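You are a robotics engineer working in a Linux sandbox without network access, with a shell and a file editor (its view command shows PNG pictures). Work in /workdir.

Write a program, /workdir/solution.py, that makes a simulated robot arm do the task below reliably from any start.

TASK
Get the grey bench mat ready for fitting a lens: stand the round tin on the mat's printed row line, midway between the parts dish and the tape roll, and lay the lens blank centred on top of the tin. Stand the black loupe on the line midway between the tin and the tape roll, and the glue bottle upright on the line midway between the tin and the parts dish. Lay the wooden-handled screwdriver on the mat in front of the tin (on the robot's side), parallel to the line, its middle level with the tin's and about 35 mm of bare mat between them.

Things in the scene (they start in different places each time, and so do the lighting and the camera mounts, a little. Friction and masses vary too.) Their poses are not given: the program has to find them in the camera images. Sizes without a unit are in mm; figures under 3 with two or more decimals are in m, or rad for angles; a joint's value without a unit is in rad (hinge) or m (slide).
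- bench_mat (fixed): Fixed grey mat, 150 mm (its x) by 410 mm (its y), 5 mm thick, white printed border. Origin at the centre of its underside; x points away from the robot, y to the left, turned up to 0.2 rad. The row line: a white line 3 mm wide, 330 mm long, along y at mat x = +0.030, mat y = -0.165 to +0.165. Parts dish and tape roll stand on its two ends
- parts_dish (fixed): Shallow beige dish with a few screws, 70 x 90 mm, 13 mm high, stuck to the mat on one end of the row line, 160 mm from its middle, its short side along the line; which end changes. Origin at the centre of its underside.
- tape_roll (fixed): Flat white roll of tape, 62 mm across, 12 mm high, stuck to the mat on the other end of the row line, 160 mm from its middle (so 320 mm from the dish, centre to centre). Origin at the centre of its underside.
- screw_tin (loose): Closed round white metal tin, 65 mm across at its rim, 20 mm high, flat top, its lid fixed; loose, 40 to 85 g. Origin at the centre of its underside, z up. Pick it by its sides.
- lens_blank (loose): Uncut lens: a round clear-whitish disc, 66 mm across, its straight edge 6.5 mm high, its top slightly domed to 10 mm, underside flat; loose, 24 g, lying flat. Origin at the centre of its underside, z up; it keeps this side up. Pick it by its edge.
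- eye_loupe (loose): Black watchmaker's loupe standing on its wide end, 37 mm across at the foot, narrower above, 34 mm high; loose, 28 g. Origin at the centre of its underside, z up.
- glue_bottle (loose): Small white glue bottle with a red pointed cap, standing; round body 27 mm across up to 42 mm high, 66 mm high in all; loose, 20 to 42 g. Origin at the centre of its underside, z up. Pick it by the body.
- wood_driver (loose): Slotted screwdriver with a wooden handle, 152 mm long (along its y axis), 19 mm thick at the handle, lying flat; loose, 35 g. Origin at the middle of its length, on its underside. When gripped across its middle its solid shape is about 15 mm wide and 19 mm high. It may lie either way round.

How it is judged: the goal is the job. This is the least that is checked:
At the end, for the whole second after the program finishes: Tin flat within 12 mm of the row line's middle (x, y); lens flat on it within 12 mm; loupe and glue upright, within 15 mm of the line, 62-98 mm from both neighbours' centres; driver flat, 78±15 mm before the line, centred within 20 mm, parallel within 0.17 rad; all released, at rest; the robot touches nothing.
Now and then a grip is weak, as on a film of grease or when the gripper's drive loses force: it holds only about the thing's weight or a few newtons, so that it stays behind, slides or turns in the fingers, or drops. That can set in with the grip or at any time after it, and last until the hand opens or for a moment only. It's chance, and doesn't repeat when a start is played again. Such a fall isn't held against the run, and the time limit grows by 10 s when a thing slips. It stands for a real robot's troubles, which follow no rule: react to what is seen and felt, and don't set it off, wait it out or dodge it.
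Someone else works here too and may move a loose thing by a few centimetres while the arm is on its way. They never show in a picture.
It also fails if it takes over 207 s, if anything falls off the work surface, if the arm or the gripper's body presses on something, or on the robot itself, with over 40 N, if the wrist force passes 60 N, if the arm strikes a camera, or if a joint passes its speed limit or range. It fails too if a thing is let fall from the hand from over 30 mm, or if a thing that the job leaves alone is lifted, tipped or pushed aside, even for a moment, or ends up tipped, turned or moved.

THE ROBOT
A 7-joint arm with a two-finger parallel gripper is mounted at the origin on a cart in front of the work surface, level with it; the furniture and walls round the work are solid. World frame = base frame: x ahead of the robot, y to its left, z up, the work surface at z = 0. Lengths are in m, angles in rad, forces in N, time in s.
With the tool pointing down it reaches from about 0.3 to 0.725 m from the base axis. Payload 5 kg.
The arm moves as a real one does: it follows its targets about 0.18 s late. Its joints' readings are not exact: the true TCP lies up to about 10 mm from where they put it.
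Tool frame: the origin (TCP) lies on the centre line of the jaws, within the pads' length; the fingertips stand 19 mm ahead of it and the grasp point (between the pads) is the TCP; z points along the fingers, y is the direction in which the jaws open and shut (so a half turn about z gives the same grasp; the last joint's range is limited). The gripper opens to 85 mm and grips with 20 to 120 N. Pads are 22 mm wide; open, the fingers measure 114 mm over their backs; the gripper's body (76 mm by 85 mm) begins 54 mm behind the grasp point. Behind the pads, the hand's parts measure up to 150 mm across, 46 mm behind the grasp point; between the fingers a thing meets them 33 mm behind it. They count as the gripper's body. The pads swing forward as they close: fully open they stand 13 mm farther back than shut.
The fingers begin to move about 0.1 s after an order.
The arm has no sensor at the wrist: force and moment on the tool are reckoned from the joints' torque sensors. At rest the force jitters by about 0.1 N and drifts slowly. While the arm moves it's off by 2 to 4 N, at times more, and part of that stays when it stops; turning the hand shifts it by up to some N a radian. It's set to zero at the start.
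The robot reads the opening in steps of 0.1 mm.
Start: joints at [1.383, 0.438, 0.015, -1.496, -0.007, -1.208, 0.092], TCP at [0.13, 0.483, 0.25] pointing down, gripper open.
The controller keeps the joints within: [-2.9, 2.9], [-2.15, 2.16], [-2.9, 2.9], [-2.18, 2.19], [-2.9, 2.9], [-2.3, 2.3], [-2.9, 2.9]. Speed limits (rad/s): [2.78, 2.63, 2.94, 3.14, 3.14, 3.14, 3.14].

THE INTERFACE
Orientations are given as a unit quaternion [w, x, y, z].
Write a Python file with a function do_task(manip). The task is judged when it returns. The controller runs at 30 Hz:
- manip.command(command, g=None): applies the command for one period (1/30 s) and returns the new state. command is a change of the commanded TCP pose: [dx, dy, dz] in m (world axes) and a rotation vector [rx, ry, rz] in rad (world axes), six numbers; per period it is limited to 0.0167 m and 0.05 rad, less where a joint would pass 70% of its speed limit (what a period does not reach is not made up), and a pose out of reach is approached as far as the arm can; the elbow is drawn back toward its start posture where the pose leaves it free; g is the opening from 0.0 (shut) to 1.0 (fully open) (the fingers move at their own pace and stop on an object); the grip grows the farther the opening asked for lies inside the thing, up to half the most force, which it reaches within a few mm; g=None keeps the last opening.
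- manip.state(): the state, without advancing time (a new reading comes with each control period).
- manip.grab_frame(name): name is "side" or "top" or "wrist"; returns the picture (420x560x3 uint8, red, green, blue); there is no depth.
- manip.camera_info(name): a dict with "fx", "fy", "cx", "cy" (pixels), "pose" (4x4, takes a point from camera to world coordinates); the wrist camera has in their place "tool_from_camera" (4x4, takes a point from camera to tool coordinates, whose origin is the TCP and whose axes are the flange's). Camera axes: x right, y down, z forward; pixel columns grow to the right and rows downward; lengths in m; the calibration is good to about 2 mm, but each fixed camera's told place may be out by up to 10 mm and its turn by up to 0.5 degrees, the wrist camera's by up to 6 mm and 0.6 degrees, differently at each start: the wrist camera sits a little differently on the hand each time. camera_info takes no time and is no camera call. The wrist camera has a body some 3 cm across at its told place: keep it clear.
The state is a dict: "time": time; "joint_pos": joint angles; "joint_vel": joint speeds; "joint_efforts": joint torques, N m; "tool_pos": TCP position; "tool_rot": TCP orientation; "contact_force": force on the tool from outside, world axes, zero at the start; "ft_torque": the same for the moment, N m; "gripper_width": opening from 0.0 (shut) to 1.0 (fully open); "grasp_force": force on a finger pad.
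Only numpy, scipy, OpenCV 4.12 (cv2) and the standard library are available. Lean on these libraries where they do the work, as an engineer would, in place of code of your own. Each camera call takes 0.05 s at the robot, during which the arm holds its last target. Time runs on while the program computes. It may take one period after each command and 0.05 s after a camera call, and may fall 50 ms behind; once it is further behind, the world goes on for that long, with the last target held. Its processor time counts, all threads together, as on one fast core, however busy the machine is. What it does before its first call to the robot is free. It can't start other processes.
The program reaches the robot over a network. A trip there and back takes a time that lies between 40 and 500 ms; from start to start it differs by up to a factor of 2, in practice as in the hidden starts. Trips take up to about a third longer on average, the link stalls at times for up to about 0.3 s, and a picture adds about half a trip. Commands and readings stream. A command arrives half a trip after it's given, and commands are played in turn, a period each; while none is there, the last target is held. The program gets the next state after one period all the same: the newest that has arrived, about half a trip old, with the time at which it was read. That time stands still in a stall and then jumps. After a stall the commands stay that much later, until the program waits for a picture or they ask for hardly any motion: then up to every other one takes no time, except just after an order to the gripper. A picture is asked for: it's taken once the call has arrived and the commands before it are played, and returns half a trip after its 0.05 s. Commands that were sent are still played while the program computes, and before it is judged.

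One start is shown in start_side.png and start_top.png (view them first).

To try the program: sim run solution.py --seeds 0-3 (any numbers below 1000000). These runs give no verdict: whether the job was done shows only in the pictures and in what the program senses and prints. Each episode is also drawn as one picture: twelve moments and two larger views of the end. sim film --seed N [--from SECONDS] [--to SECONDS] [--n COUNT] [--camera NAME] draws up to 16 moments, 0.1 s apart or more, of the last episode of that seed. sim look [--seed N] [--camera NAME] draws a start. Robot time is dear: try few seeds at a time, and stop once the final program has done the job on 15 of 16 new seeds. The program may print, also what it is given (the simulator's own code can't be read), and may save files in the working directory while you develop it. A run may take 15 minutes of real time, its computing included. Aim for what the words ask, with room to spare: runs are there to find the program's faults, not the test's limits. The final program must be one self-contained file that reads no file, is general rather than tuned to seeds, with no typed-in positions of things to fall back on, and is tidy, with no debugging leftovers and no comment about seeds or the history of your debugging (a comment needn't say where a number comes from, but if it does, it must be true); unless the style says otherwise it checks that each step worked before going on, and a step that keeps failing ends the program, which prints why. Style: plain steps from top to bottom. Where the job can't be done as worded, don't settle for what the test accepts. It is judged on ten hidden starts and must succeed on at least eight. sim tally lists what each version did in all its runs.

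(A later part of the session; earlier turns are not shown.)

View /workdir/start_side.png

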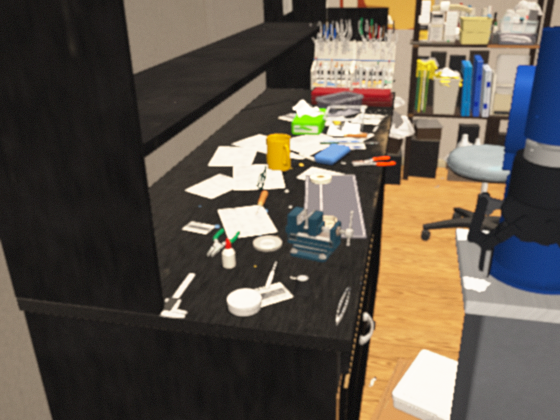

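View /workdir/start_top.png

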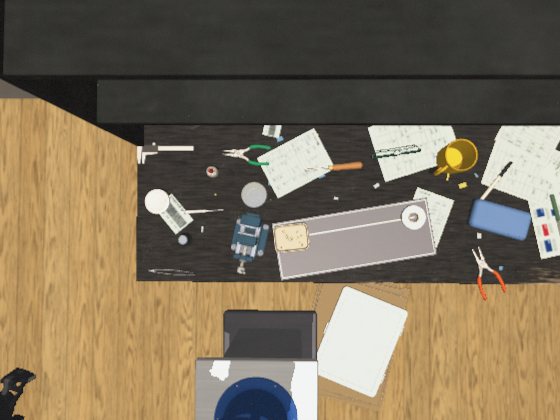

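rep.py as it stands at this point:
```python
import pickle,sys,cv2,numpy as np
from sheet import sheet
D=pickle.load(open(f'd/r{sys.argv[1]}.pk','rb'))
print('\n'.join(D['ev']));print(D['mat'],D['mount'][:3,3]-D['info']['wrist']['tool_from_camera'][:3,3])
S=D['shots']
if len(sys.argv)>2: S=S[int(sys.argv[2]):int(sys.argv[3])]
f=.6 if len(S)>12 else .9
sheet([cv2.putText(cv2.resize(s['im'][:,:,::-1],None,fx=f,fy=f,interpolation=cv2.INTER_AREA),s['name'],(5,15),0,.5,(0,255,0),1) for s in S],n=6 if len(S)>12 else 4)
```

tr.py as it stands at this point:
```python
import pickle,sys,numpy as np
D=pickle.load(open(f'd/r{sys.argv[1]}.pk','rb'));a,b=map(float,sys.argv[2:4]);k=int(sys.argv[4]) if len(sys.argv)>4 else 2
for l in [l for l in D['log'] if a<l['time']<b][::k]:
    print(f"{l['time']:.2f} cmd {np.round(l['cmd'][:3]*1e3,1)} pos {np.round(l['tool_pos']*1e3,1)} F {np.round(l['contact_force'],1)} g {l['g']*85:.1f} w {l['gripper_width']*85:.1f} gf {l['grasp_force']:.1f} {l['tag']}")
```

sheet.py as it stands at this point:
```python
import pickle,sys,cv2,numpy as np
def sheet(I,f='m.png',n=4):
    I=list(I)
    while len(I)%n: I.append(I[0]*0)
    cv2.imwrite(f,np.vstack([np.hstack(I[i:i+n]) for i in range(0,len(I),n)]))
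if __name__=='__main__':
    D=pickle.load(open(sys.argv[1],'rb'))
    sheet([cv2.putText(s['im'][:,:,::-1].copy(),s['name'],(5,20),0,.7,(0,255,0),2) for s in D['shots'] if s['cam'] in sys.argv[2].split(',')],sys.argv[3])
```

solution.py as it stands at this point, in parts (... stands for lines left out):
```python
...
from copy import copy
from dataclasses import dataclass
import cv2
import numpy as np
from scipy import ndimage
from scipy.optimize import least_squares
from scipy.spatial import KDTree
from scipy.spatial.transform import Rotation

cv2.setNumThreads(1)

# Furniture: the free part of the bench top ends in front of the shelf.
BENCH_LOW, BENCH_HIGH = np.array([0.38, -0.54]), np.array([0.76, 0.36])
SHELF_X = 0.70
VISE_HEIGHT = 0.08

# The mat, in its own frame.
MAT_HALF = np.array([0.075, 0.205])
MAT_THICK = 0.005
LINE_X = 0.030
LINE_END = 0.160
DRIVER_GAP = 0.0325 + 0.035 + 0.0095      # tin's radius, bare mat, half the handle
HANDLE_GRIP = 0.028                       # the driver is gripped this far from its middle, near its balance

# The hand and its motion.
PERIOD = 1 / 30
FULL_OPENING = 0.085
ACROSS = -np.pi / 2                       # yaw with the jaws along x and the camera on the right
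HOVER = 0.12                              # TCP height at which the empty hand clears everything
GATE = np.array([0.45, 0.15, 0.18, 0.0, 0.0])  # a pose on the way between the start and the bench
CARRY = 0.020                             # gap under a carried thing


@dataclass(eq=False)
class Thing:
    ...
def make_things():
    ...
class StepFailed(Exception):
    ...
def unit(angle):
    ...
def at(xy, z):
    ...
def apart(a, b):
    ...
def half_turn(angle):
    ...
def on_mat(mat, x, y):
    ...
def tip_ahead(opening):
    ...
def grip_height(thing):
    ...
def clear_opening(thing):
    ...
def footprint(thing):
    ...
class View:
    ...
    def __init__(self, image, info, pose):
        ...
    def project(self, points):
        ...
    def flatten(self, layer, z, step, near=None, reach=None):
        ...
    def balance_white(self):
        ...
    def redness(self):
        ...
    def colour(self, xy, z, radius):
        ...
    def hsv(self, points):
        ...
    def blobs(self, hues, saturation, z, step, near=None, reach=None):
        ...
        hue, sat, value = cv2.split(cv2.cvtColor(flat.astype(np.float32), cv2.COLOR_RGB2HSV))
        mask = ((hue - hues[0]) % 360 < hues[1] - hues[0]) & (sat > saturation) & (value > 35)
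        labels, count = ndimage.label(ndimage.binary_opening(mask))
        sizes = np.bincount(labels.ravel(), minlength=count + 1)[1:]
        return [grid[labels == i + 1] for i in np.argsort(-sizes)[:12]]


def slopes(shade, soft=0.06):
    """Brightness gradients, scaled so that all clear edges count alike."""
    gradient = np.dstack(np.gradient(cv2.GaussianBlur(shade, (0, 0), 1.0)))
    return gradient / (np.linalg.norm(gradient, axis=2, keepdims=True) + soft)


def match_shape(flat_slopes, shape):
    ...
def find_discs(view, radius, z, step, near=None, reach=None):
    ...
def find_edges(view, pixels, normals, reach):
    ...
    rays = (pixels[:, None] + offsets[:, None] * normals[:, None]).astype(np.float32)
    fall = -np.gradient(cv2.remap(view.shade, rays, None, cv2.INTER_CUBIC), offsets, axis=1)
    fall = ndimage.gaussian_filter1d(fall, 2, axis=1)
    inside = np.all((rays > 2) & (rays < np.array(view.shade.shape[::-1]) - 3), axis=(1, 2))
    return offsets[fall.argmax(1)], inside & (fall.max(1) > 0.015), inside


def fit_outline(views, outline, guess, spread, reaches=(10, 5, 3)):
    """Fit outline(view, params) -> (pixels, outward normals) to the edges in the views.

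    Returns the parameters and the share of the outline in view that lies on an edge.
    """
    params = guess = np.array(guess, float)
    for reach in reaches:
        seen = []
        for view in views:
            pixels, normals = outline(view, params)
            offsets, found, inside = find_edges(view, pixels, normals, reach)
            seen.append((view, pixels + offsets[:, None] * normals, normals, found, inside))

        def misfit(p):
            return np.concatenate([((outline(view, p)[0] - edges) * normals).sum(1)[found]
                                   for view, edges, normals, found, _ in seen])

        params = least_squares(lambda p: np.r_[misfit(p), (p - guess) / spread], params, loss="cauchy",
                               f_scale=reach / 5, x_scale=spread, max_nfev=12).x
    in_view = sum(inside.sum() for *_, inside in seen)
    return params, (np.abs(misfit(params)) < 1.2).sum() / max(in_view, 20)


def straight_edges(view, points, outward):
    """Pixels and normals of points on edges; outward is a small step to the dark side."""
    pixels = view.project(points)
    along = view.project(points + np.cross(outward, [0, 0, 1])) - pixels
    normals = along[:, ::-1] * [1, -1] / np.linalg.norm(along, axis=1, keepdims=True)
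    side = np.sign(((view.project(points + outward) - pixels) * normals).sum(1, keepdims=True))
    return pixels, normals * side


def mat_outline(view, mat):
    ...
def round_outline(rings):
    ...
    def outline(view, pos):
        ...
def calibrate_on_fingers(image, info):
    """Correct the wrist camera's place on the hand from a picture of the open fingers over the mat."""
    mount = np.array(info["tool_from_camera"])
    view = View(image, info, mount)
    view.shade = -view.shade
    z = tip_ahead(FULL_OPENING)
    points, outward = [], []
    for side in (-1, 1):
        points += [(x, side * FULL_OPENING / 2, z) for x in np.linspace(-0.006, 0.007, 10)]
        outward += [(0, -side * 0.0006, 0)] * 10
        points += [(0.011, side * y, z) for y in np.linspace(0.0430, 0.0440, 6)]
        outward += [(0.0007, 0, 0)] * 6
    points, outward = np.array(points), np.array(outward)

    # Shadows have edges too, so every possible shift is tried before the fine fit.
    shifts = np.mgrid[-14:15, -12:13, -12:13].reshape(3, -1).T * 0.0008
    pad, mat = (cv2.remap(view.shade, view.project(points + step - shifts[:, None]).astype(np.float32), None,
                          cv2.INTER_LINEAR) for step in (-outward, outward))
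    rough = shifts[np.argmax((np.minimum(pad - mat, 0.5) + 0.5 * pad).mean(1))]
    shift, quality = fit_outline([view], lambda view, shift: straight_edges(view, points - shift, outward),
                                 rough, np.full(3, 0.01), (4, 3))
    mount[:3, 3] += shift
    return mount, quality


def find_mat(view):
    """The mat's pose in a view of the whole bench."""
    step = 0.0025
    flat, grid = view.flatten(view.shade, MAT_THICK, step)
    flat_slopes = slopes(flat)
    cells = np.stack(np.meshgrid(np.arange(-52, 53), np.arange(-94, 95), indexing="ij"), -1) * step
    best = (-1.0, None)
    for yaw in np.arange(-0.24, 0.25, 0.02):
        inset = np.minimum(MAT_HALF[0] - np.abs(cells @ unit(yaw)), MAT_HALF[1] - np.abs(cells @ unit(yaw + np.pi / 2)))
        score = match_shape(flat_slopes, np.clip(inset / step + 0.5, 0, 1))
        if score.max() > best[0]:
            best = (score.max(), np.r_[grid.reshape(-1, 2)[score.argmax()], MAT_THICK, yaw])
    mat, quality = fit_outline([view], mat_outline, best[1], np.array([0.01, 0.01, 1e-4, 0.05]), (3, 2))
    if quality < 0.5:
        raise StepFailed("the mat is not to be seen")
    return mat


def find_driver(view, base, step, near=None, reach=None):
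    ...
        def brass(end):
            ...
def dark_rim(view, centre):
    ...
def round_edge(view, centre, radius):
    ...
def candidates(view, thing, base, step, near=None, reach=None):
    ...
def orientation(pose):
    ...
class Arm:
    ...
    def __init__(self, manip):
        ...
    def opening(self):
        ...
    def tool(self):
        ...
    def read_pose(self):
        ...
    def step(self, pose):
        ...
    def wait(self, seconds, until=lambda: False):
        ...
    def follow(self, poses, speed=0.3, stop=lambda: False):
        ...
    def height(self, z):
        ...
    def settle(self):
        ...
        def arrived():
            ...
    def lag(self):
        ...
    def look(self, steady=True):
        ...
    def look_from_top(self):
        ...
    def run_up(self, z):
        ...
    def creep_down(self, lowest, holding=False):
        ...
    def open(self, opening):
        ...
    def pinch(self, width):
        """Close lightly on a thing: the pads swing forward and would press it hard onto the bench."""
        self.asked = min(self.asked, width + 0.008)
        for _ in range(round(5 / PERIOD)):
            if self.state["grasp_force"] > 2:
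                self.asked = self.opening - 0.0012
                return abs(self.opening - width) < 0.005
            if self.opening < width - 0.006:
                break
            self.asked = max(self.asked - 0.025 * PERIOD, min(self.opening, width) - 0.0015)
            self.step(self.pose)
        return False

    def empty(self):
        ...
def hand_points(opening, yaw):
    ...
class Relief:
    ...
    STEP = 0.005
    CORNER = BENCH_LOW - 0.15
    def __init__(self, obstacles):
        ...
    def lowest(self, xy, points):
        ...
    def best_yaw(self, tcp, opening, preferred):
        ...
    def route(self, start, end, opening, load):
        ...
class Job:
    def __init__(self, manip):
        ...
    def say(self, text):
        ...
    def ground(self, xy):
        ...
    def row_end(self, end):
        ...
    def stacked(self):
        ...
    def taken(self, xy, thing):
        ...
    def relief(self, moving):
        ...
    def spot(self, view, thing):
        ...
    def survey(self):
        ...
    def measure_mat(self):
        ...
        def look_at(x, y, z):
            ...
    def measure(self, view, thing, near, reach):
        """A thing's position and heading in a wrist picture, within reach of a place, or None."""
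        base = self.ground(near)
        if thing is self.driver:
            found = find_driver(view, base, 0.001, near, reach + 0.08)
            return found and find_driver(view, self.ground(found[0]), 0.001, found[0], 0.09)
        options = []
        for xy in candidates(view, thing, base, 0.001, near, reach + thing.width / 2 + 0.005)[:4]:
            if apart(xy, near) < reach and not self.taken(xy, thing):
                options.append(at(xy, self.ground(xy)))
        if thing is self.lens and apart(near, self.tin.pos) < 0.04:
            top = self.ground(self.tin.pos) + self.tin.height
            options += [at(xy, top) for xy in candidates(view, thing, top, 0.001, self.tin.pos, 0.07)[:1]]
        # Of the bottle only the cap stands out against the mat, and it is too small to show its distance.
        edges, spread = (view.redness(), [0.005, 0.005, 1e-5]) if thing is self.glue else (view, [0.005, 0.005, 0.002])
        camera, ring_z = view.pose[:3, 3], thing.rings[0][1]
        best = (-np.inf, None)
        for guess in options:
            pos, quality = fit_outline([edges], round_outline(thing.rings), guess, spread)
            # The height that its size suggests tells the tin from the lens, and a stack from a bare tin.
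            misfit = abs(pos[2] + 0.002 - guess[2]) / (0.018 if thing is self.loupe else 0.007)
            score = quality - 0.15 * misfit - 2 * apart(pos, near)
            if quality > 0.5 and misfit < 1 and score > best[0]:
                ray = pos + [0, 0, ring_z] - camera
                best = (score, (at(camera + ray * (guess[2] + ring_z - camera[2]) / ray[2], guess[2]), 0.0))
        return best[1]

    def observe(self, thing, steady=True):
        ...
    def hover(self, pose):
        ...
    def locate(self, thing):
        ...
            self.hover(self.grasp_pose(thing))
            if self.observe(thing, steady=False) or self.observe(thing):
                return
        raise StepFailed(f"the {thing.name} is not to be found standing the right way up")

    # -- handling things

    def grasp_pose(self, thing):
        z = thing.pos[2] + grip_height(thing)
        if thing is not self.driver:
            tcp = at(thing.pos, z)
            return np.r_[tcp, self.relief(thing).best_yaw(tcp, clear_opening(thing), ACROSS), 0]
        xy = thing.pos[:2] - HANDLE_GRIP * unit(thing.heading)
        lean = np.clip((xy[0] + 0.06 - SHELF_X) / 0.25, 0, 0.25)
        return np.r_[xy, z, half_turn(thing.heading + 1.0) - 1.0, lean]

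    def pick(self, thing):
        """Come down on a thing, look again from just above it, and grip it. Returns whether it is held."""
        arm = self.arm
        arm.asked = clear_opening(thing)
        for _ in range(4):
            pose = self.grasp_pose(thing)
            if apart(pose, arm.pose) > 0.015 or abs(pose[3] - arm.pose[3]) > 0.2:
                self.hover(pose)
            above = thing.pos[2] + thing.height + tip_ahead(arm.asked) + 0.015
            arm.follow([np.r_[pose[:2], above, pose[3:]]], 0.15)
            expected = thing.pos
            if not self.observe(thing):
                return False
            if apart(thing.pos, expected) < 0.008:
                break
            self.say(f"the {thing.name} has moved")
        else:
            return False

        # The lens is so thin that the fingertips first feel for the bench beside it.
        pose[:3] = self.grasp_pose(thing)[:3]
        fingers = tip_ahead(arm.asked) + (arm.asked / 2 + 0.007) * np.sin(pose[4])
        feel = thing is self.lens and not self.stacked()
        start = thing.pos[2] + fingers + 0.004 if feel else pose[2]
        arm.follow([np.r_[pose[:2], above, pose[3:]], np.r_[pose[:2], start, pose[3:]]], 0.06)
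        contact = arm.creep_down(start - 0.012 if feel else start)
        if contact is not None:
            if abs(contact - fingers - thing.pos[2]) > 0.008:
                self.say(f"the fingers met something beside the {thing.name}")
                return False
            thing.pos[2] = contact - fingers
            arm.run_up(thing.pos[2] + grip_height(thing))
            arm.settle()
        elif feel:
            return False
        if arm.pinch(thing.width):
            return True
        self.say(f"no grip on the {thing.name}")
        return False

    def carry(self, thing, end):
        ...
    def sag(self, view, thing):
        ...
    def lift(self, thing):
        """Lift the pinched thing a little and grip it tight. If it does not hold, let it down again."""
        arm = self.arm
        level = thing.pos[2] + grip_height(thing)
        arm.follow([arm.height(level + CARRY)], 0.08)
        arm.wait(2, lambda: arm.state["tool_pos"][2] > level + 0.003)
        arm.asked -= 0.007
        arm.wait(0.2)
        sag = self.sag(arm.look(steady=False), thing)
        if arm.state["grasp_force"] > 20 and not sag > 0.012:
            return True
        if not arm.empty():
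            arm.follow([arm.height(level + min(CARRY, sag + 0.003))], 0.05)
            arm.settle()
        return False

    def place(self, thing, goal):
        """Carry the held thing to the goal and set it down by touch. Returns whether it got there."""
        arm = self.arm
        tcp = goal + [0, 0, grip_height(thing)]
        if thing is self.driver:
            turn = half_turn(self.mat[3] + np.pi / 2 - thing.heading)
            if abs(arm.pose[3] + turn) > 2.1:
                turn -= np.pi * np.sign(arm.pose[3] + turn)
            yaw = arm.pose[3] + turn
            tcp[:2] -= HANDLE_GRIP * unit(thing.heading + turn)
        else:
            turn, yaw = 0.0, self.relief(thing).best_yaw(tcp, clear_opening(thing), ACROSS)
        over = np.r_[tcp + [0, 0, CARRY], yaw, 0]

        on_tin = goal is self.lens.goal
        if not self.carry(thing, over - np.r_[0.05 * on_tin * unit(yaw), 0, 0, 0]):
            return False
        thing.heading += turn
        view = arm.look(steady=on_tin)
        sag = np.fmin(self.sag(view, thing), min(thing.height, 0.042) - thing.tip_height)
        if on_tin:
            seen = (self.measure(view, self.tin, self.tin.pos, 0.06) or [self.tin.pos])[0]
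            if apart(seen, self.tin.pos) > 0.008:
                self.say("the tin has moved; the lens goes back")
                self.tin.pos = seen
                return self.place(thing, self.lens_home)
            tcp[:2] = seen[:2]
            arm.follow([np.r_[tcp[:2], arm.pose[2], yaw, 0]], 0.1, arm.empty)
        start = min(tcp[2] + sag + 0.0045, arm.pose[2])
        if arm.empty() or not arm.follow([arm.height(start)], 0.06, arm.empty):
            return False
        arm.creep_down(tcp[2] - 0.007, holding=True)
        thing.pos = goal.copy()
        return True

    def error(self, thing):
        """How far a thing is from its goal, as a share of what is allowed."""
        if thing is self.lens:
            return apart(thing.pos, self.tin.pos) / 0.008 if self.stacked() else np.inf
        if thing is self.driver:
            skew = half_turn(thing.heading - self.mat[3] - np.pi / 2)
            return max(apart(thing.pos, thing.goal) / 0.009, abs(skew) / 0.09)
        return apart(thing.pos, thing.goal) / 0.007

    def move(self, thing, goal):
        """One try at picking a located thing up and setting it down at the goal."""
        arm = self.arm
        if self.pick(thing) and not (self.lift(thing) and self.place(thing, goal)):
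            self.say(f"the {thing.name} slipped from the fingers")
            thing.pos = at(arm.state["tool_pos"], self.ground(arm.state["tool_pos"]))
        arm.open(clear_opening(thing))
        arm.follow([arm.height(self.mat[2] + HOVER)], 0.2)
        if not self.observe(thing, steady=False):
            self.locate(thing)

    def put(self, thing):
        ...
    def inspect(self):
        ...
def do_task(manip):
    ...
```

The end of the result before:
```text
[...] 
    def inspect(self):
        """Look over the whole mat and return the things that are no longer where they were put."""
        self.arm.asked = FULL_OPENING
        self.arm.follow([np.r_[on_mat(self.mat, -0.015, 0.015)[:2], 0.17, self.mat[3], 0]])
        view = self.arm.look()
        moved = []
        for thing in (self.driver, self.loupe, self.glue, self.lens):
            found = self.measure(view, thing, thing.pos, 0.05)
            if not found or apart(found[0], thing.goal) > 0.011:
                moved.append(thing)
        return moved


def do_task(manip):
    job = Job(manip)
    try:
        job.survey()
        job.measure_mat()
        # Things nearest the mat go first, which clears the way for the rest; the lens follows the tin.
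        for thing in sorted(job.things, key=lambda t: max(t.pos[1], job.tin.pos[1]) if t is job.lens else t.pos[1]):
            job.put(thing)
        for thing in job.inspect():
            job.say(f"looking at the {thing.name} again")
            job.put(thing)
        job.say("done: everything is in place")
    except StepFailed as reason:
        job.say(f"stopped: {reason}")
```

```bash
cd /workdir; python3 - <<'E'
exec(open('ed.py').read())
rep("np.array([0.38, -0.54])","np.array([0.38, -0.52])")
rep("self.asked = self.opening - 0.0012\n",'self.asked = self.opening + self.state["grasp_force"] / PAD_STIFFNESS - 0.0012\n')
rep("ACROSS = -np.pi","PAD_STIFFNESS = 18000                     # the opening reads less by the grip force over this\nACROSS = -np.pi")
between("def fit_outline(","def straight_edges(",'''def fit_outline(view, outline, guess, spread, reaches=(10, 5, 3)):
    """Fit outline(view, params) -> (pixels, outward normals) to the edges in the view.

    Returns the parameters and the share of the outline in view that lies on an edge.
    """
    params = guess = np.array(guess, float)
    for reach in reaches:
        pixels, normals = outline(view, params)
        offsets, found, inside = find_edges(view, pixels, normals, reach)
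        edges = pixels + offsets[:, None] * normals

        def misfit(p):
            return ((outline(view, p)[0] - edges) * normals).sum(1)[found]

        params = least_squares(lambda p: np.r_[misfit(p), (p - guess) / spread], params, loss="cauchy",
                               f_scale=reach / 5, x_scale=spread, max_nfev=12).x
    return params, (np.abs(misfit(params)) < 1.2).sum() / max(inside.sum(), 20)


''')
s=s.replace("fit_outline([view]","fit_outline(view").replace("fit_outline([edges]","fit_outline(edges")
between("    def grasp_pose(","    def pick(",'''    def grasp_pose(self, thing):
        """Where the hand grips a thing; near the shelf it leans away to keep the wrist clear."""
        tcp = thing.pos + [0, 0, grip_height(thing)]
        if thing is self.driver:
            tcp[:2] -= HANDLE_GRIP * unit(thing.heading)
            yaw, room = half_turn(thing.heading + 1.0) - 1.0, 0.06
        else:
            yaw, room = self.relief(thing).best_yaw(tcp, clear_opening(thing), ACROSS), 0.042
        lean = np.clip((tcp[0] + room - SHELF_X) / 0.25, 0, 0.25)
        tcp[2] += lean * thing.width / 2
        return np.r_[tcp, yaw, lean]

''')
rep("def slopes(shade, soft=0.06):","def slopes(shade):");rep("keepdims=True) + soft)","keepdims=True) + 0.06)")
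rep("    def error(self, thing):\n        \"\"\"How far a thing is from its goal, as a share of what is allowed.\"\"\"","    def error(self, thing):\n        \"\"\"How far a thing is from its goal; from 1 upwards it is moved again.\"\"\"")
rep("Returns whether it is held.\"\"\"\n        arm = self.arm\n        arm.asked","Returns whether it is held.\"\"\"\n        arm = self.arm\n        arm.asked")
rep('''and grip it. Returns whether it is held''','''and pinch it. Returns whether it is held''')
save()
E
sed -n 325,640p solution.py; awk 'length>120{print FILENAME": "FNR}' solution.py; python3 -m pyflakes solution.py 2>&1 | head
cat > inj3.py <<'E'

_gp=Job.grasp_pose
def _g(self,thing):
    p=_gp(self,thing)
    if thing in (self.tin,self.glue,self.loupe): p[4]=.14;p[2]+=.14*thing.width/2
    return p
Job.grasp_pose=_g
E
cat dev.py inj3.py > dev1.py; sim run dev1.py --seeds 2
```

```text
    pixels = view.project(at(centres[:, None, None] + rays, centre[2])).astype(np.float32)
    colours = cv2.remap(view.image, pixels.reshape(len(centres), -1, 2), None, cv2.INTER_LINEAR)
    shade = np.log(colours.min(2) + 15.0).reshape(pixels.shape[:3])
    glass, rim = shade[..., :3], shade[..., 3:].min(2)
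    return (np.clip((glass.mean((1, 2))[:, None] - rim) / 0.15, -1, 1).mean(1) - 5 * glass.std((1, 2))).max()


def round_edge(view, centre, radius):
    """The share of a circle along which there is an edge, whichever side of it is the brighter."""
    spokes = unit(np.arange(40) * np.pi / 20)
    steps = radius + np.arange(-3, 4) * 0.0015
    pixels = view.project(at(centre[:2] + spokes[:, None] * steps[:, None], centre[2])).astype(np.float32)
    shade = cv2.remap(view.shade, pixels, None, cv2.INTER_LINEAR)
    crossing = np.abs(shade[:, 5] - shade[:, 1])
    return np.minimum(crossing / 0.12, 1).mean() - 2 * shade[:, 0].std()


def candidates(view, thing, base, step, near=None, reach=None):
    """Places where a round thing may stand, the likeliest first."""
    if thing.name == "glue":
        caps = view.blobs((-20, 14), 0.36, base + 0.051, step, near, reach)
        return [cap.mean(0) for cap in caps if len(cap) * step ** 2 > 2e-5 and np.ptp(cap, axis=0).max() < 0.035]
    radius, z = thing.rings[0]
    discs = find_discs(view, radius, base + z, step, near, reach)[:30]
    if thing.name == "loupe":
        discs.sort(key=lambda disc: -disc[0] - dark_rim(view, at(disc[1], base + z)))
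    else:
        discs.sort(key=lambda disc: -disc[0] - round_edge(view, at(disc[1], base + z), radius))
    colours = [view.colour(xy, base + z, 0.7 * radius) for _, xy in discs[:8]]
    return [xy for (_, xy), colour in zip(discs, colours) if colour.min() > 0.6 * colour.max()]


# ---------------------------------------------------------------- moving

def orientation(pose):
    """Pose is (x, y, z, yaw, lean): the hand points down, leaning its top towards the robot."""
    return Rotation.from_euler("xzy", [np.pi, pose[3], -pose[4]])


class Arm:
    """Streams poses to the controller and keeps track of the one commanded."""

    def __init__(self, manip):
        self.manip = manip
        self.state = manip.state()
        self.wrist = manip.camera_info("wrist")
        self.mount = np.array(self.wrist["tool_from_camera"])
        self.pose = self.home = self.read_pose()
        self.asked = FULL_OPENING

    @property
    def opening(self):
        return self.state["gripper_width"] * FULL_OPENING

    def tool(self):
        frame = np.eye(4)
        frame[:3, :3] = Rotation.from_quat(self.state["tool_rot"], scalar_first=True).as_matrix()
        frame[:3, 3] = self.state["tool_pos"]
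        return frame

    def read_pose(self):
        x_axis, _, z_axis, pos = self.tool()[:3].T
        return np.r_[pos, np.arctan2(x_axis[1], x_axis[0]), np.arcsin(z_axis[0])]

    def step(self, pose):
        turn = (orientation(pose) * orientation(self.pose).inv()).as_rotvec()
        self.state = self.manip.command(np.r_[pose[:3] - self.pose[:3], turn], self.asked / FULL_OPENING)
        self.pose = np.array(pose)

    def wait(self, seconds, until=lambda: False):
        for _ in range(round(seconds / PERIOD)):
            self.step(self.pose)
            if until():
                return True
        return False

    def follow(self, poses, speed=0.3, stop=lambda: False):
        """Move smoothly through the poses. Returns False if stop() cut the move short."""
        path = np.vstack([self.pose, poses])
        legs = np.diff(path, axis=0)
        durations = np.maximum(np.linalg.norm(legs[:, :3], axis=1) / speed, np.linalg.norm(legs[:, 3:], axis=1) / 1.2)
        times = np.r_[0, np.cumsum(durations + 1e-6)]
        ramp = 2 * int(np.clip(times[-1] / PERIOD / 2, 2, 6)) + 1
        ticks = np.arange(-(ramp // 2) - 1, times[-1] / PERIOD + ramp // 2 + 3) * PERIOD
        samples = np.column_stack([np.interp(ticks, times, column) for column in path.T])
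        for size in (ramp, 5):
            samples = ndimage.uniform_filter1d(samples, size, axis=0, mode="nearest")
        for pose in samples:
            self.step(pose)
            if stop():
                return False
        return True

    def height(self, z):
        return np.r_[self.pose[:2], z, self.pose[3:]]

    def settle(self):
        """Wait for the arm to stand still; make up for any part of a move that was left out."""
        track = {}

        def arrived():
            now, pose = self.state["time"], self.read_pose()
            track[now] = pose[:3]
            recent = [pos for time, pos in track.items() if time > now - 0.11]
            return len(recent) > 2 and np.ptp(recent, axis=0).max() < 0.001 and self.lag() < 0.003

        for _ in range(2):
            if self.wait(2, arrived) or self.lag() < 0.012:
                return
            wanted, self.pose = self.pose, self.read_pose()
            self.follow([wanted], 0.05)
        raise StepFailed(f"the arm cannot get to {np.round(self.pose[:3], 3)}")

    def lag(self):
        """How far the hand is from the commanded pose; a turn counts at the camera's distance."""
        return np.linalg.norm((self.read_pose() - self.pose) * [1, 1, 1, 0.15, 0.15])

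    def look(self, steady=True):
        """A wrist picture; one that need not be exact is taken without waiting for the arm to report."""
        if steady:
            self.settle()
        else:
            self.wait(0.2)
        image = self.manip.grab_frame("wrist")
        self.step(self.pose)
        return View(image, self.wrist, self.tool() @ self.mount)

    def look_from_top(self):
        info = self.manip.camera_info("top")
        view = View(self.manip.grab_frame("top"), info, info["pose"])
        view.balance_white()
        return view

    def run_up(self, z):
        """Come down to a height from well above: friction in the joints swallows short moves."""
        self.follow([self.height(max(z, self.pose[2]) + 0.018)], 0.08)
        self.follow([self.height(z)], 0.06)

    def creep_down(self, lowest, holding=False):
        """Lower the hand until it feels contact and return that height, or None at the lowest height.

        The arm is stiff and its readings are late, so the command never leads them by much.
        """
        lead, retreat = (0.0019, 0.001) if holding else (0.0015, 0.007)
        rest = self.state["contact_force"][2]
        progress = (self.state["time"], np.inf)
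        for _ in range(round(25 / PERIOD)):
            now, z, force = self.state["time"], self.state["tool_pos"][2], self.state["contact_force"][2]
            pad_touches = not holding and self.state["grasp_force"] > 0.15
            if pad_touches or force - rest > (4.5 if z < self.pose[2] + 0.003 else 8):
                self.step(self.height(z + retreat))
                return z
            if z < lowest + 0.0015:
                return None
            rest += 0.03 * (force - rest)
            if abs(z - progress[1]) > 0.0002:
                progress = (now, z)
            elif now > progress[0] + 1.8:
                self.run_up(self.pose[2])
                progress = (self.state["time"], np.inf)
            self.step(self.height(max(self.pose[2] - 0.006 * PERIOD, min(z - lead, self.pose[2]), lowest - 0.001)))
        raise StepFailed("the hand will not go down")

    def open(self, opening):
        self.asked = min(opening, FULL_OPENING)
        if not self.wait(3, lambda: abs(self.opening - self.asked) < 0.002):
            raise StepFailed("the fingers will not open")

    def pinch(self, width):
        """Close lightly on a thing: the pads swing forward and would press it hard onto the bench."""
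        self.asked = min(self.asked, width + 0.008)
        for _ in range(round(5 / PERIOD)):
            if self.state["grasp_force"] > 2:
                self.asked = self.opening + self.state["grasp_force"] / PAD_STIFFNESS - 0.0012
                return abs(self.opening - width) < 0.005
            if self.opening < width - 0.006:
                break
            self.asked = max(self.asked - 0.025 * PERIOD, min(self.opening, width) - 0.0015)
            self.step(self.pose)
        return False

    def empty(self):
        return self.opening < self.asked + 0.001 and self.state["grasp_force"] < 10


def hand_points(opening, yaw):
    """The corners of the fingers, knuckles, body and camera, from the TCP, for each yaw."""
    half = opening / 2
    parts = [(0.011, half + 0.008, -tip_ahead(opening)), (0.011, half + 0.015, 0.0),
             (0.018, half + 0.024, 0.025), (0.020, max(half + 0.033, 0.063), 0.044), (0.038, 0.043, 0.052)]
    points = [(sx * x, sy * y, z) for x, y, z in parts for sx in (-1, 1) for sy in (-1, 1)]
    points = np.array(points + [(0.038, 0, 0.052), (-0.038, 0, 0.052), (0.095, -0.02, 0.10)])
    yaw = np.asarray(yaw)[..., None]
    return at(points[:, :1] * unit(yaw) + points[:, 1:2] * unit(yaw + np.pi / 2), points[:, 2])


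class Relief:
    """A height map of what stands on the bench, with steep skirts for a margin."""

    STEP = 0.005
    CORNER = BENCH_LOW - 0.15

    def __init__(self, obstacles):
        axes = map(np.arange, self.CORNER, BENCH_HIGH + 0.15, (self.STEP, self.STEP))
        grid = np.stack(np.meshgrid(*axes, indexing="ij"), -1)
        self.heights = np.full(grid.shape[:2], -0.05)
        for points, radius, top in obstacles:
            distance = KDTree(np.atleast_2d(points)[:, :2]).query(grid, distance_upper_bound=radius + 0.05)[0]
            self.heights = np.maximum(self.heights, top - 4 * np.maximum(distance - radius - 0.006, 0))

    def lowest(self, xy, points):
        """The lowest height at which a TCP over xy keeps all its points clear."""
        cells = np.rint((xy[..., None, :2] + points[..., :2] - self.CORNER) / self.STEP).astype(int)
        cells = np.clip(cells, 0, np.array(self.heights.shape) - 1)
        return (self.heights[cells[..., 0], cells[..., 1]] - points[..., 2]).max(-1)

    def best_yaw(self, tcp, opening, preferred):
        """The yaw with room for the hand round a TCP position that is nearest to the preferred one."""
        yaws = ACROSS + np.arange(-2, 19) * np.pi / 16
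        points = hand_points(opening, yaws)
        squeeze = np.maximum(self.lowest(tcp, points) - tcp[2], -0.005)
        under_shelf = np.maximum(tcp[0] + points[:, -1, 0] - SHELF_X, 0)
        return yaws[np.argmin(squeeze + 0.2 * under_shelf + 0.004 * np.abs(yaws - preferred))]

    def route(self, start, end, opening, load):
        """Poses from start to end that keep low: round what stands in the way rather than over it."""
        u = np.linspace(0, 1, 60)[:, None]
        straight = start + u * (end - start)
        sideways = unit(np.arctan2(*(end - start)[1::-1]) + np.pi / 2)
        bends = np.linspace(-0.5, 0.5, 15) * min(apart(start, end), 0.6)
        swerves = np.array([3 * u * (1 - u) * (a * (1 - u) + b * u) for a in bends for b in bends])
        xy = straight[:, :2] + swerves * sideways
        points = np.concatenate([hand_points(opening, straight[:, 3]), np.broadcast_to(load, (len(u), *load.shape))], 1)
        z = np.maximum(self.lowest(xy, points) + 0.010, straight[:, 2])
        outside = np.maximum(np.maximum(BENCH_LOW[0] + 0.05 - xy[..., 0], xy[..., 0] - SHELF_X + 0.07), 0)
        outside += np.maximum(xy[..., 1] - BENCH_HIGH[1] + 0.08, 0)
        lengths = np.linalg.norm(np.gradient(xy, axis=1), axis=2)
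        best = np.argmin((lengths * (1 + 60 * (z - straight[:, 2]) + 300 * outside)).sum(1))
        travel = np.cumsum(lengths[best])
        ramps = z[best] - 1.5 * np.maximum(np.abs(travel[:, None] - travel) - 0.02, 0)
        return np.column_stack([xy[best], ramps.max(1), straight[:, 3:]])


# ---------------------------------------------------------------- the job

class Job:
    def __init__(self, manip):
        self.arm = Arm(manip)
        self.things = self.tin, self.lens, self.loupe, self.glue, self.driver = make_things()
        self.mat = self.tape_end = self.vise = self.lens_home = None
        self.top_error = np.zeros(2)

    def say(self, text):
        print(f"{self.arm.state['time']:6.1f} s  {text}")

    def ground(self, xy):
        """Height of the mat or the bench at a place."""
        offset = xy[:2] - self.mat[:2]
        inside = np.abs([offset @ unit(self.mat[3]), offset @ unit(self.mat[3] + np.pi / 2)]) < MAT_HALF + 0.01
        return self.mat[2] - (0 if inside.all() else MAT_THICK)

    def row_end(self, end):
        return on_mat(self.mat, LINE_X, end * LINE_END)

    def stacked(self):
        return apart(self.lens.pos, self.tin.pos) < 0.03 and self.lens.pos[2] > self.tin.pos[2] + 0.01

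    def taken(self, xy, thing):
        """Whether a place is known to hold something other than this thing."""
        others = [other.pos for other in self.things if other is not thing and other.pos is not None]
        return any(apart(xy, other) < 0.022 for other in others + [self.row_end(1), self.row_end(-1)])

    def relief(self, moving):
        obstacles = [(self.vise + self.top_error, 0.003, self.mat[2] + VISE_HEIGHT - MAT_THICK),
                     (self.row_end(self.tape_end), 0.031, self.mat[2] + 0.012),
                     (self.row_end(-self.tape_end), 0.052, self.mat[2] + 0.013)]
        for thing in self.things:
            if thing is not moving:
                obstacles.append((thing.pos[:2] + footprint(thing), thing.width / 2, thing.pos[2] + thing.height))
        return Relief(obstacles)

    # -- finding things

    def spot(self, view, thing):
        """Find a thing roughly in a picture from the top camera."""
        if thing is self.driver:
            found = find_driver(view, 0.0, 0.002)
            if found:
                thing.heading = found[1]
            places = [found[0][:2]] if found else []
        else:
            places = candidates(view, thing, 0.0, 0.002)
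        places = [xy for xy in places if not self.taken(xy + self.top_error, thing)
                  and apart(self.vise, xy).min() > 0.015]
        if thing is self.tin and self.lens.pos is None:
            places = sorted(places[:2], key=lambda xy: -view.colour(xy, thing.height, 0.025).sum())
        if not places:
            raise StepFailed(f"the {thing.name} is not to be seen")
        thing.pos = at(places[0] + self.top_error, self.ground(places[0] + self.top_error))

    def survey(self):
        """Find the mat, the vise and the loose things from the top."""
        view = self.arm.look_from_top()
        self.mat = find_mat(view)
        patches = view.blobs((172, 214), 0.22, 0.04, 0.003)
        if not patches:
            raise StepFailed("the vise is not to be seen")
        self.vise = np.vstack([p for p in patches if apart(p.mean(0), patches[0].mean(0)) < 0.1])
        for thing in (self.driver, self.glue, self.tin, self.lens, self.loupe):
            self.spot(view, thing)

    def measure_mat(self):
        """Calibrate the wrist camera, then measure the mat with it and lay out the goals."""
        arm, rough = self.arm, self.mat
        spread, reaches = np.array([0.02, 0.02, 0.01, 0.05]), (40, 20, 8, 3)
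        yaw = rough[3] + ACROSS
seed 2: ran (131.47 s, 0.8 s of it while the program computed)
  peaks (forces smoothed over 0.04 s; joint_speed as a share of its limit): {'wrist_N': 35.04, 'joint_speed': 0.32}; upsets: ['screw_tin was moved 19 mm at 35.8 s']
  printed:
      33.7 s  the driver is in place
      53.7 s  the loupe is in place
      63.2 s  the tin slipped from the fingers
      79.8 s  the tin is in place
     105.0 s  the lens is in place
     126.5 s  the glue is in place
     129.8 s  done: everything is in place
    log 952503
seed 2 drawn, picture: /workdir/pics/film_27_2.png
1 run
```

```bash
cd /workdir; python3 rep.py 952503 13 25 | sed -n '/loupe is in place/,/tin is in place/p'; python3 tr.py 952503 59.5 63.5 5
```

View /workdir/m.png

```text
  53.7 #13 say ['the loupe is in place'] -> None
  56.2 #14 measure ['', 'tin', [0.6264, 0.1418, 0.006], 0.09] -> [[0.6424, 0.1366, 0.006], 0.0]
  56.2 #14 error ['tin'] -> 66.6453
  58.7 #15 measure ['', 'tin', [0.6424, 0.1366, 0.006], 0.09] -> [[0.6416, 0.136, 0.006], 0.0]
  59.8 #15 creep_down [0.0286] -> None
  60.6 #15 pinch [0.062] -> True
  62.0 #16 sag ['', 'tin'] -> 0.0122
  63.2 #16 say ['the tin slipped from the fingers'] -> None
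  65.6 #17 measure ['', 'tin', [0.6423, 0.1369, 0.006], 0.09] -> [[0.6456, 0.1376, 0.006], 0.0]
  65.6 #17 error ['tin'] -> 66.9185
  67.8 #18 measure ['', 'tin', [0.6456, 0.1376, 0.006], 0.09] -> [[0.6458, 0.1367, 0.006], 0.0]
  68.9 #18 creep_down [0.0286] -> None
  69.6 #18 pinch [0.062] -> True
  71.1 #19 sag ['', 'tin'] -> 0.0061
  75.6 #20 sag ['', 'tin'] -> 0.0057
  77.4 #20 creep_down [0.0223] -> 0.0384
  79.8 #21 measure ['', 'tin', [0.5075, -0.31, 0.011], 0.09] -> [[0.5055, -0.3093, 0.011], 0.0]
  79.8 #21 error ['tin'] -> 0.3
  79.8 #21 say ['the tin is in place'] -> None
59.53 cmd [641.6 136.   28.6] pos [642.2 136.1  40.9] F [-2.  -0.7  0.7] g 85.0 w 85.0 gf 0.0 creep_down<g
59.73 cmd [641.6 136.   28.6] pos [641.1 136.5  31.3] F [-1.6  0.8  0.5] g 85.0 w 85.0 gf 0.0 creep_down<g
59.90 cmd [641.6 136.   28.6] pos [641.2 136.4  28.9] F [-1.8  0.4  0.5] g 67.5 w 85.0 gf 0.0 pinch<g
60.07 cmd [641.6 136.   28.6] pos [641.7 136.1  29. ] F [-2.4  0.4  0.1] g 63.3 w 85.0 gf 0.0 pinch<g
60.23 cmd [641.6 136.   28.6] pos [641.7 136.1  29. ] F [-2.6  0.4  0.1] g 60.5 w 81.6 gf 0.0 pinch<g
60.37 cmd [641.6 136.   28.6] pos [641.7 136.   29. ] F [-2.8  0.2  0.2] g 60.5 w 66.9 gf 0.0 pinch<g
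60.56 cmd [641.6 136.   28.6] pos [641.8 135.9  29.1] F [-2.1  0.7  6.3] g 60.5 w 61.9 gf 5.2 pinch<g
60.72 cmd [641.6 136.   30.8] pos [641.8 135.9  29.2] F [-5.3  0.4 19.4] g 60.9 w 60.9 gf 19.1 follow<lift
60.89 cmd [641.6 136.   40.8] pos [641.8 135.9  29.3] F [-4.2  0.8 17.4] g 60.9 w 60.9 gf 19.0 follow<lift
61.07 cmd [641.6 136.   44.3] pos [641.8 135.9  29.2] F [-3.7  0.7 15.1] g 60.9 w 61.0 gf 16.9 wait<lift
61.23 cmd [641.6 136.   44.3] pos [641.8 135.9  29.4] F [-3.4  0.5  6.7] g 53.9 w 61.0 gf 16.1 wait<lift
61.37 cmd [641.6 136.   44.3] pos [639.7 134.8  33.6] F [-2.1  0.9 -1.5] g 53.9 w 61.0 gf 15.3 wait<look
62.11 cmd [641.6 136.   44.2] pos [641.6 135.6  44.7] F [-2.2  0.1 -1.4] g 53.9 w 60.7 gf 10.6 follow<lift
62.24 cmd [641.6 136.   41.5] pos [641.6 135.6  44.8] F [-2.1  0.3 -1.4] g 53.9 w 60.7 gf 10.6 follow<lift
62.45 cmd [641.6 136.   39.5] pos [641.5 136.8  44.6] F [-1.1 -0.4 -1.5] g 53.9 w 60.7 gf 10.6 wait<settle
62.60 cmd [641.6 136.   39.5] pos [641.4 137.2  44.5] F [-1.3 -0.5 -1.3] g 53.9 w 60.7 gf 10.6 wait<settle
62.77 cmd [641.6 136.   39.5] pos [641.4 137.2  44.5] F [-1.4 -0.5 -1.3] g 53.9 w 60.7 gf 10.6 wait<settle
62.95 cmd [641.6 136.   39.5] pos [643.  137.   44.7] F [-1.4  0.5 -0.8] g 53.9 w 60.7 gf 10.6 wait<settle
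63.08 cmd [641.6 136.   39.5] pos [643.  137.   43.3] F [-1.9  1.1 -0. ] g 53.9 w 60.7 gf 10.6 wait<settle
63.27 cmd [641.6 136.   39.5] pos [642.3 136.9  40.8] F [-1.8  0.7 -0.1] g 85.0 w 60.7 gf 10.6 wait<open
63.45 cmd [641.6 136.   39.5] pos [642.4 136.9  40.6] F [-1.   0.4 -0.3] g 85.0 w 60.7 gf 10.6 wait<open
```

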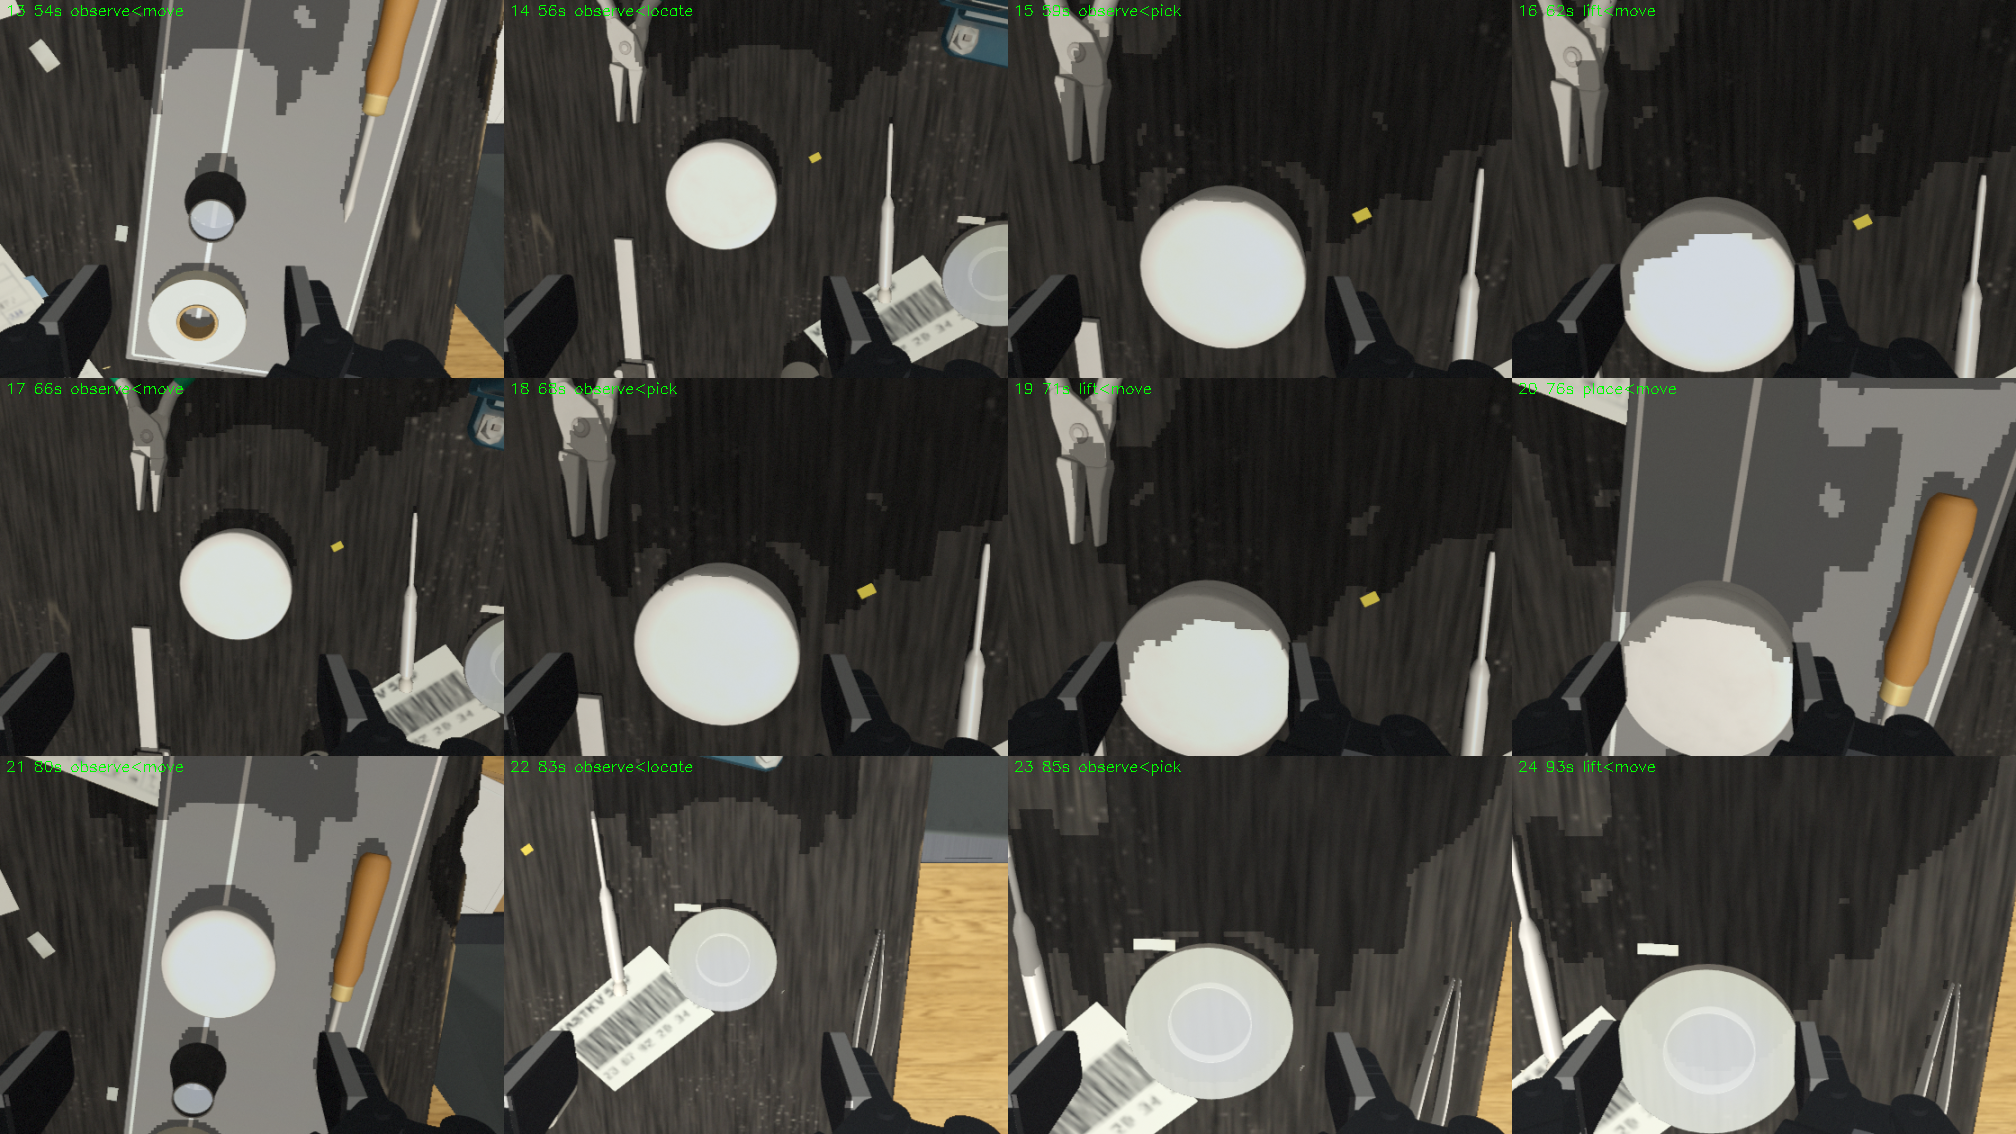

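```bash
cd /workdir; python3 - <<'E'
exec(open('ed.py').read())
rep("        level = thing.pos[2] + grip_height(thing)\n","        level = arm.pose[2]\n")
rep('''        tcp = goal + [0, 0, grip_height(thing)]
        if thing is self.driver:
            turn''','''        tcp = goal + [0, 0, grip_height(thing)]
        hang = arm.pose[4] * thing.width      # a thing picked with a leaning hand hangs lower
        if thing is self.driver:
            turn''')
rep("tcp + [0, 0, CARRY], yaw","tcp + [0, 0, CARRY + hang], yaw")
rep("tcp[2] + sag + 0.0045","tcp[2] + hang + sag + 0.0045")
rep("def best_yaw(self, tcp, opening, preferred):","def best_yaw(self, tcp, opening):")
rep("nearest to the preferred one.","nearest to ACROSS.")
rep("np.abs(yaws - preferred)","np.abs(yaws - ACROSS)")
s=s.replace("clear_opening(thing), ACROSS)","clear_opening(thing))")
between("def round_edge(","def candidates(",'''def round_edge(view, centre, radius):
    """How much a circle looks like the rim of an even disc, whichever side of it is the brighter."""
    spokes = unit(np.arange(40) * np.pi / 20)
    radii = radius + np.array([-0.0045, -0.003, 0.003])
    pixels = view.project(at(centre[:2] + radii[:, None, None] * spokes, centre[2])).astype(np.float32)
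    face, inner, outer = cv2.remap(view.shade, pixels, None, cv2.INTER_LINEAR)
    return np.minimum(np.abs(outer - inner) / 0.12, 1).mean() - 2 * face.std()


''')
save()
E
cat > ends.py <<'E'
import sys,cv2,re
from sheet import sheet
out=[]
for sd,f in re.findall(r'seed (\d+) drawn, picture: (\S+)',open(sys.argv[1]).read()):
    im=cv2.imread(f)[675:,:600];out.append(cv2.putText(cv2.resize(im,(500,375),interpolation=cv2.INTER_AREA),sd,(5,360),0,.9,(0,255,0),2))
sheet(out,'m2.png')
E
sim run solution.py --seeds 1000-1007 > o1.txt; grep -v "drawn\| s  the .* is in place$\|printed" o1.txt| sed 's/(forces smoothed.*limit)//'; python3 ends.py o1.txt
```

View /workdir/m2.png

```text
seed 1000: ran (110.22 s, 0.48 s of it while the program computed)
  peaks : {'wrist_N': 37.34, 'joint_speed': 0.35}; upsets: ['screw_tin was moved 30 mm at 2.1 s']
     108.7 s  done: everything is in place
seed 1001: ran (127.12 s, 0.44 s of it while the program computed)
  peaks : {'wrist_N': 26.96, 'joint_speed': 0.38}; upsets: ['screw_tin was moved 31 mm at 2.3 s']
     125.5 s  done: everything is in place
seed 1002: ran (113.83 s, 0.5 s of it while the program computed)
  peaks : {'wrist_N': 33.87, 'joint_speed': 0.35}
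     112.3 s  done: everything is in place
seed 1003: ran (141.45 s, 0.54 s of it while the program computed)
  peaks : {'wrist_N': 27.81, 'joint_speed': 0.36}; upsets: ['screw_tin was moved 34 mm at 2.2 s']
      46.1 s  the glue slipped from the fingers
     139.7 s  done: everything is in place
seed 1004: ran (127.92 s, 0.47 s of it while the program computed)
  peaks : {'wrist_N': 32.77, 'joint_speed': 0.39}; upsets: ['screw_tin was moved 32 mm at 2.7 s']
     126.3 s  done: everything is in place
seed 1005: ran (115.57 s, 0.49 s of it while the program computed)
  peaks : {'wrist_N': 21.62, 'joint_speed': 0.36}
     114.0 s  done: everything is in place
seed 1006: ran (135.65 s, 0.44 s of it while the program computed)
  peaks : {'wrist_N': 28.26, 'joint_speed': 0.36}; upsets: ['screw_tin was moved 27 mm at 62.7 s']
     133.9 s  done: everything is in place
seed 1007: ran (126.8 s, 0.47 s of it while the program computed)
  peaks : {'wrist_N': 57.01, 'joint_speed': 0.39}; upsets: ['screw_tin was moved 19 mm at 2.4 s']
     125.2 s  done: everything is in place
8 run
```

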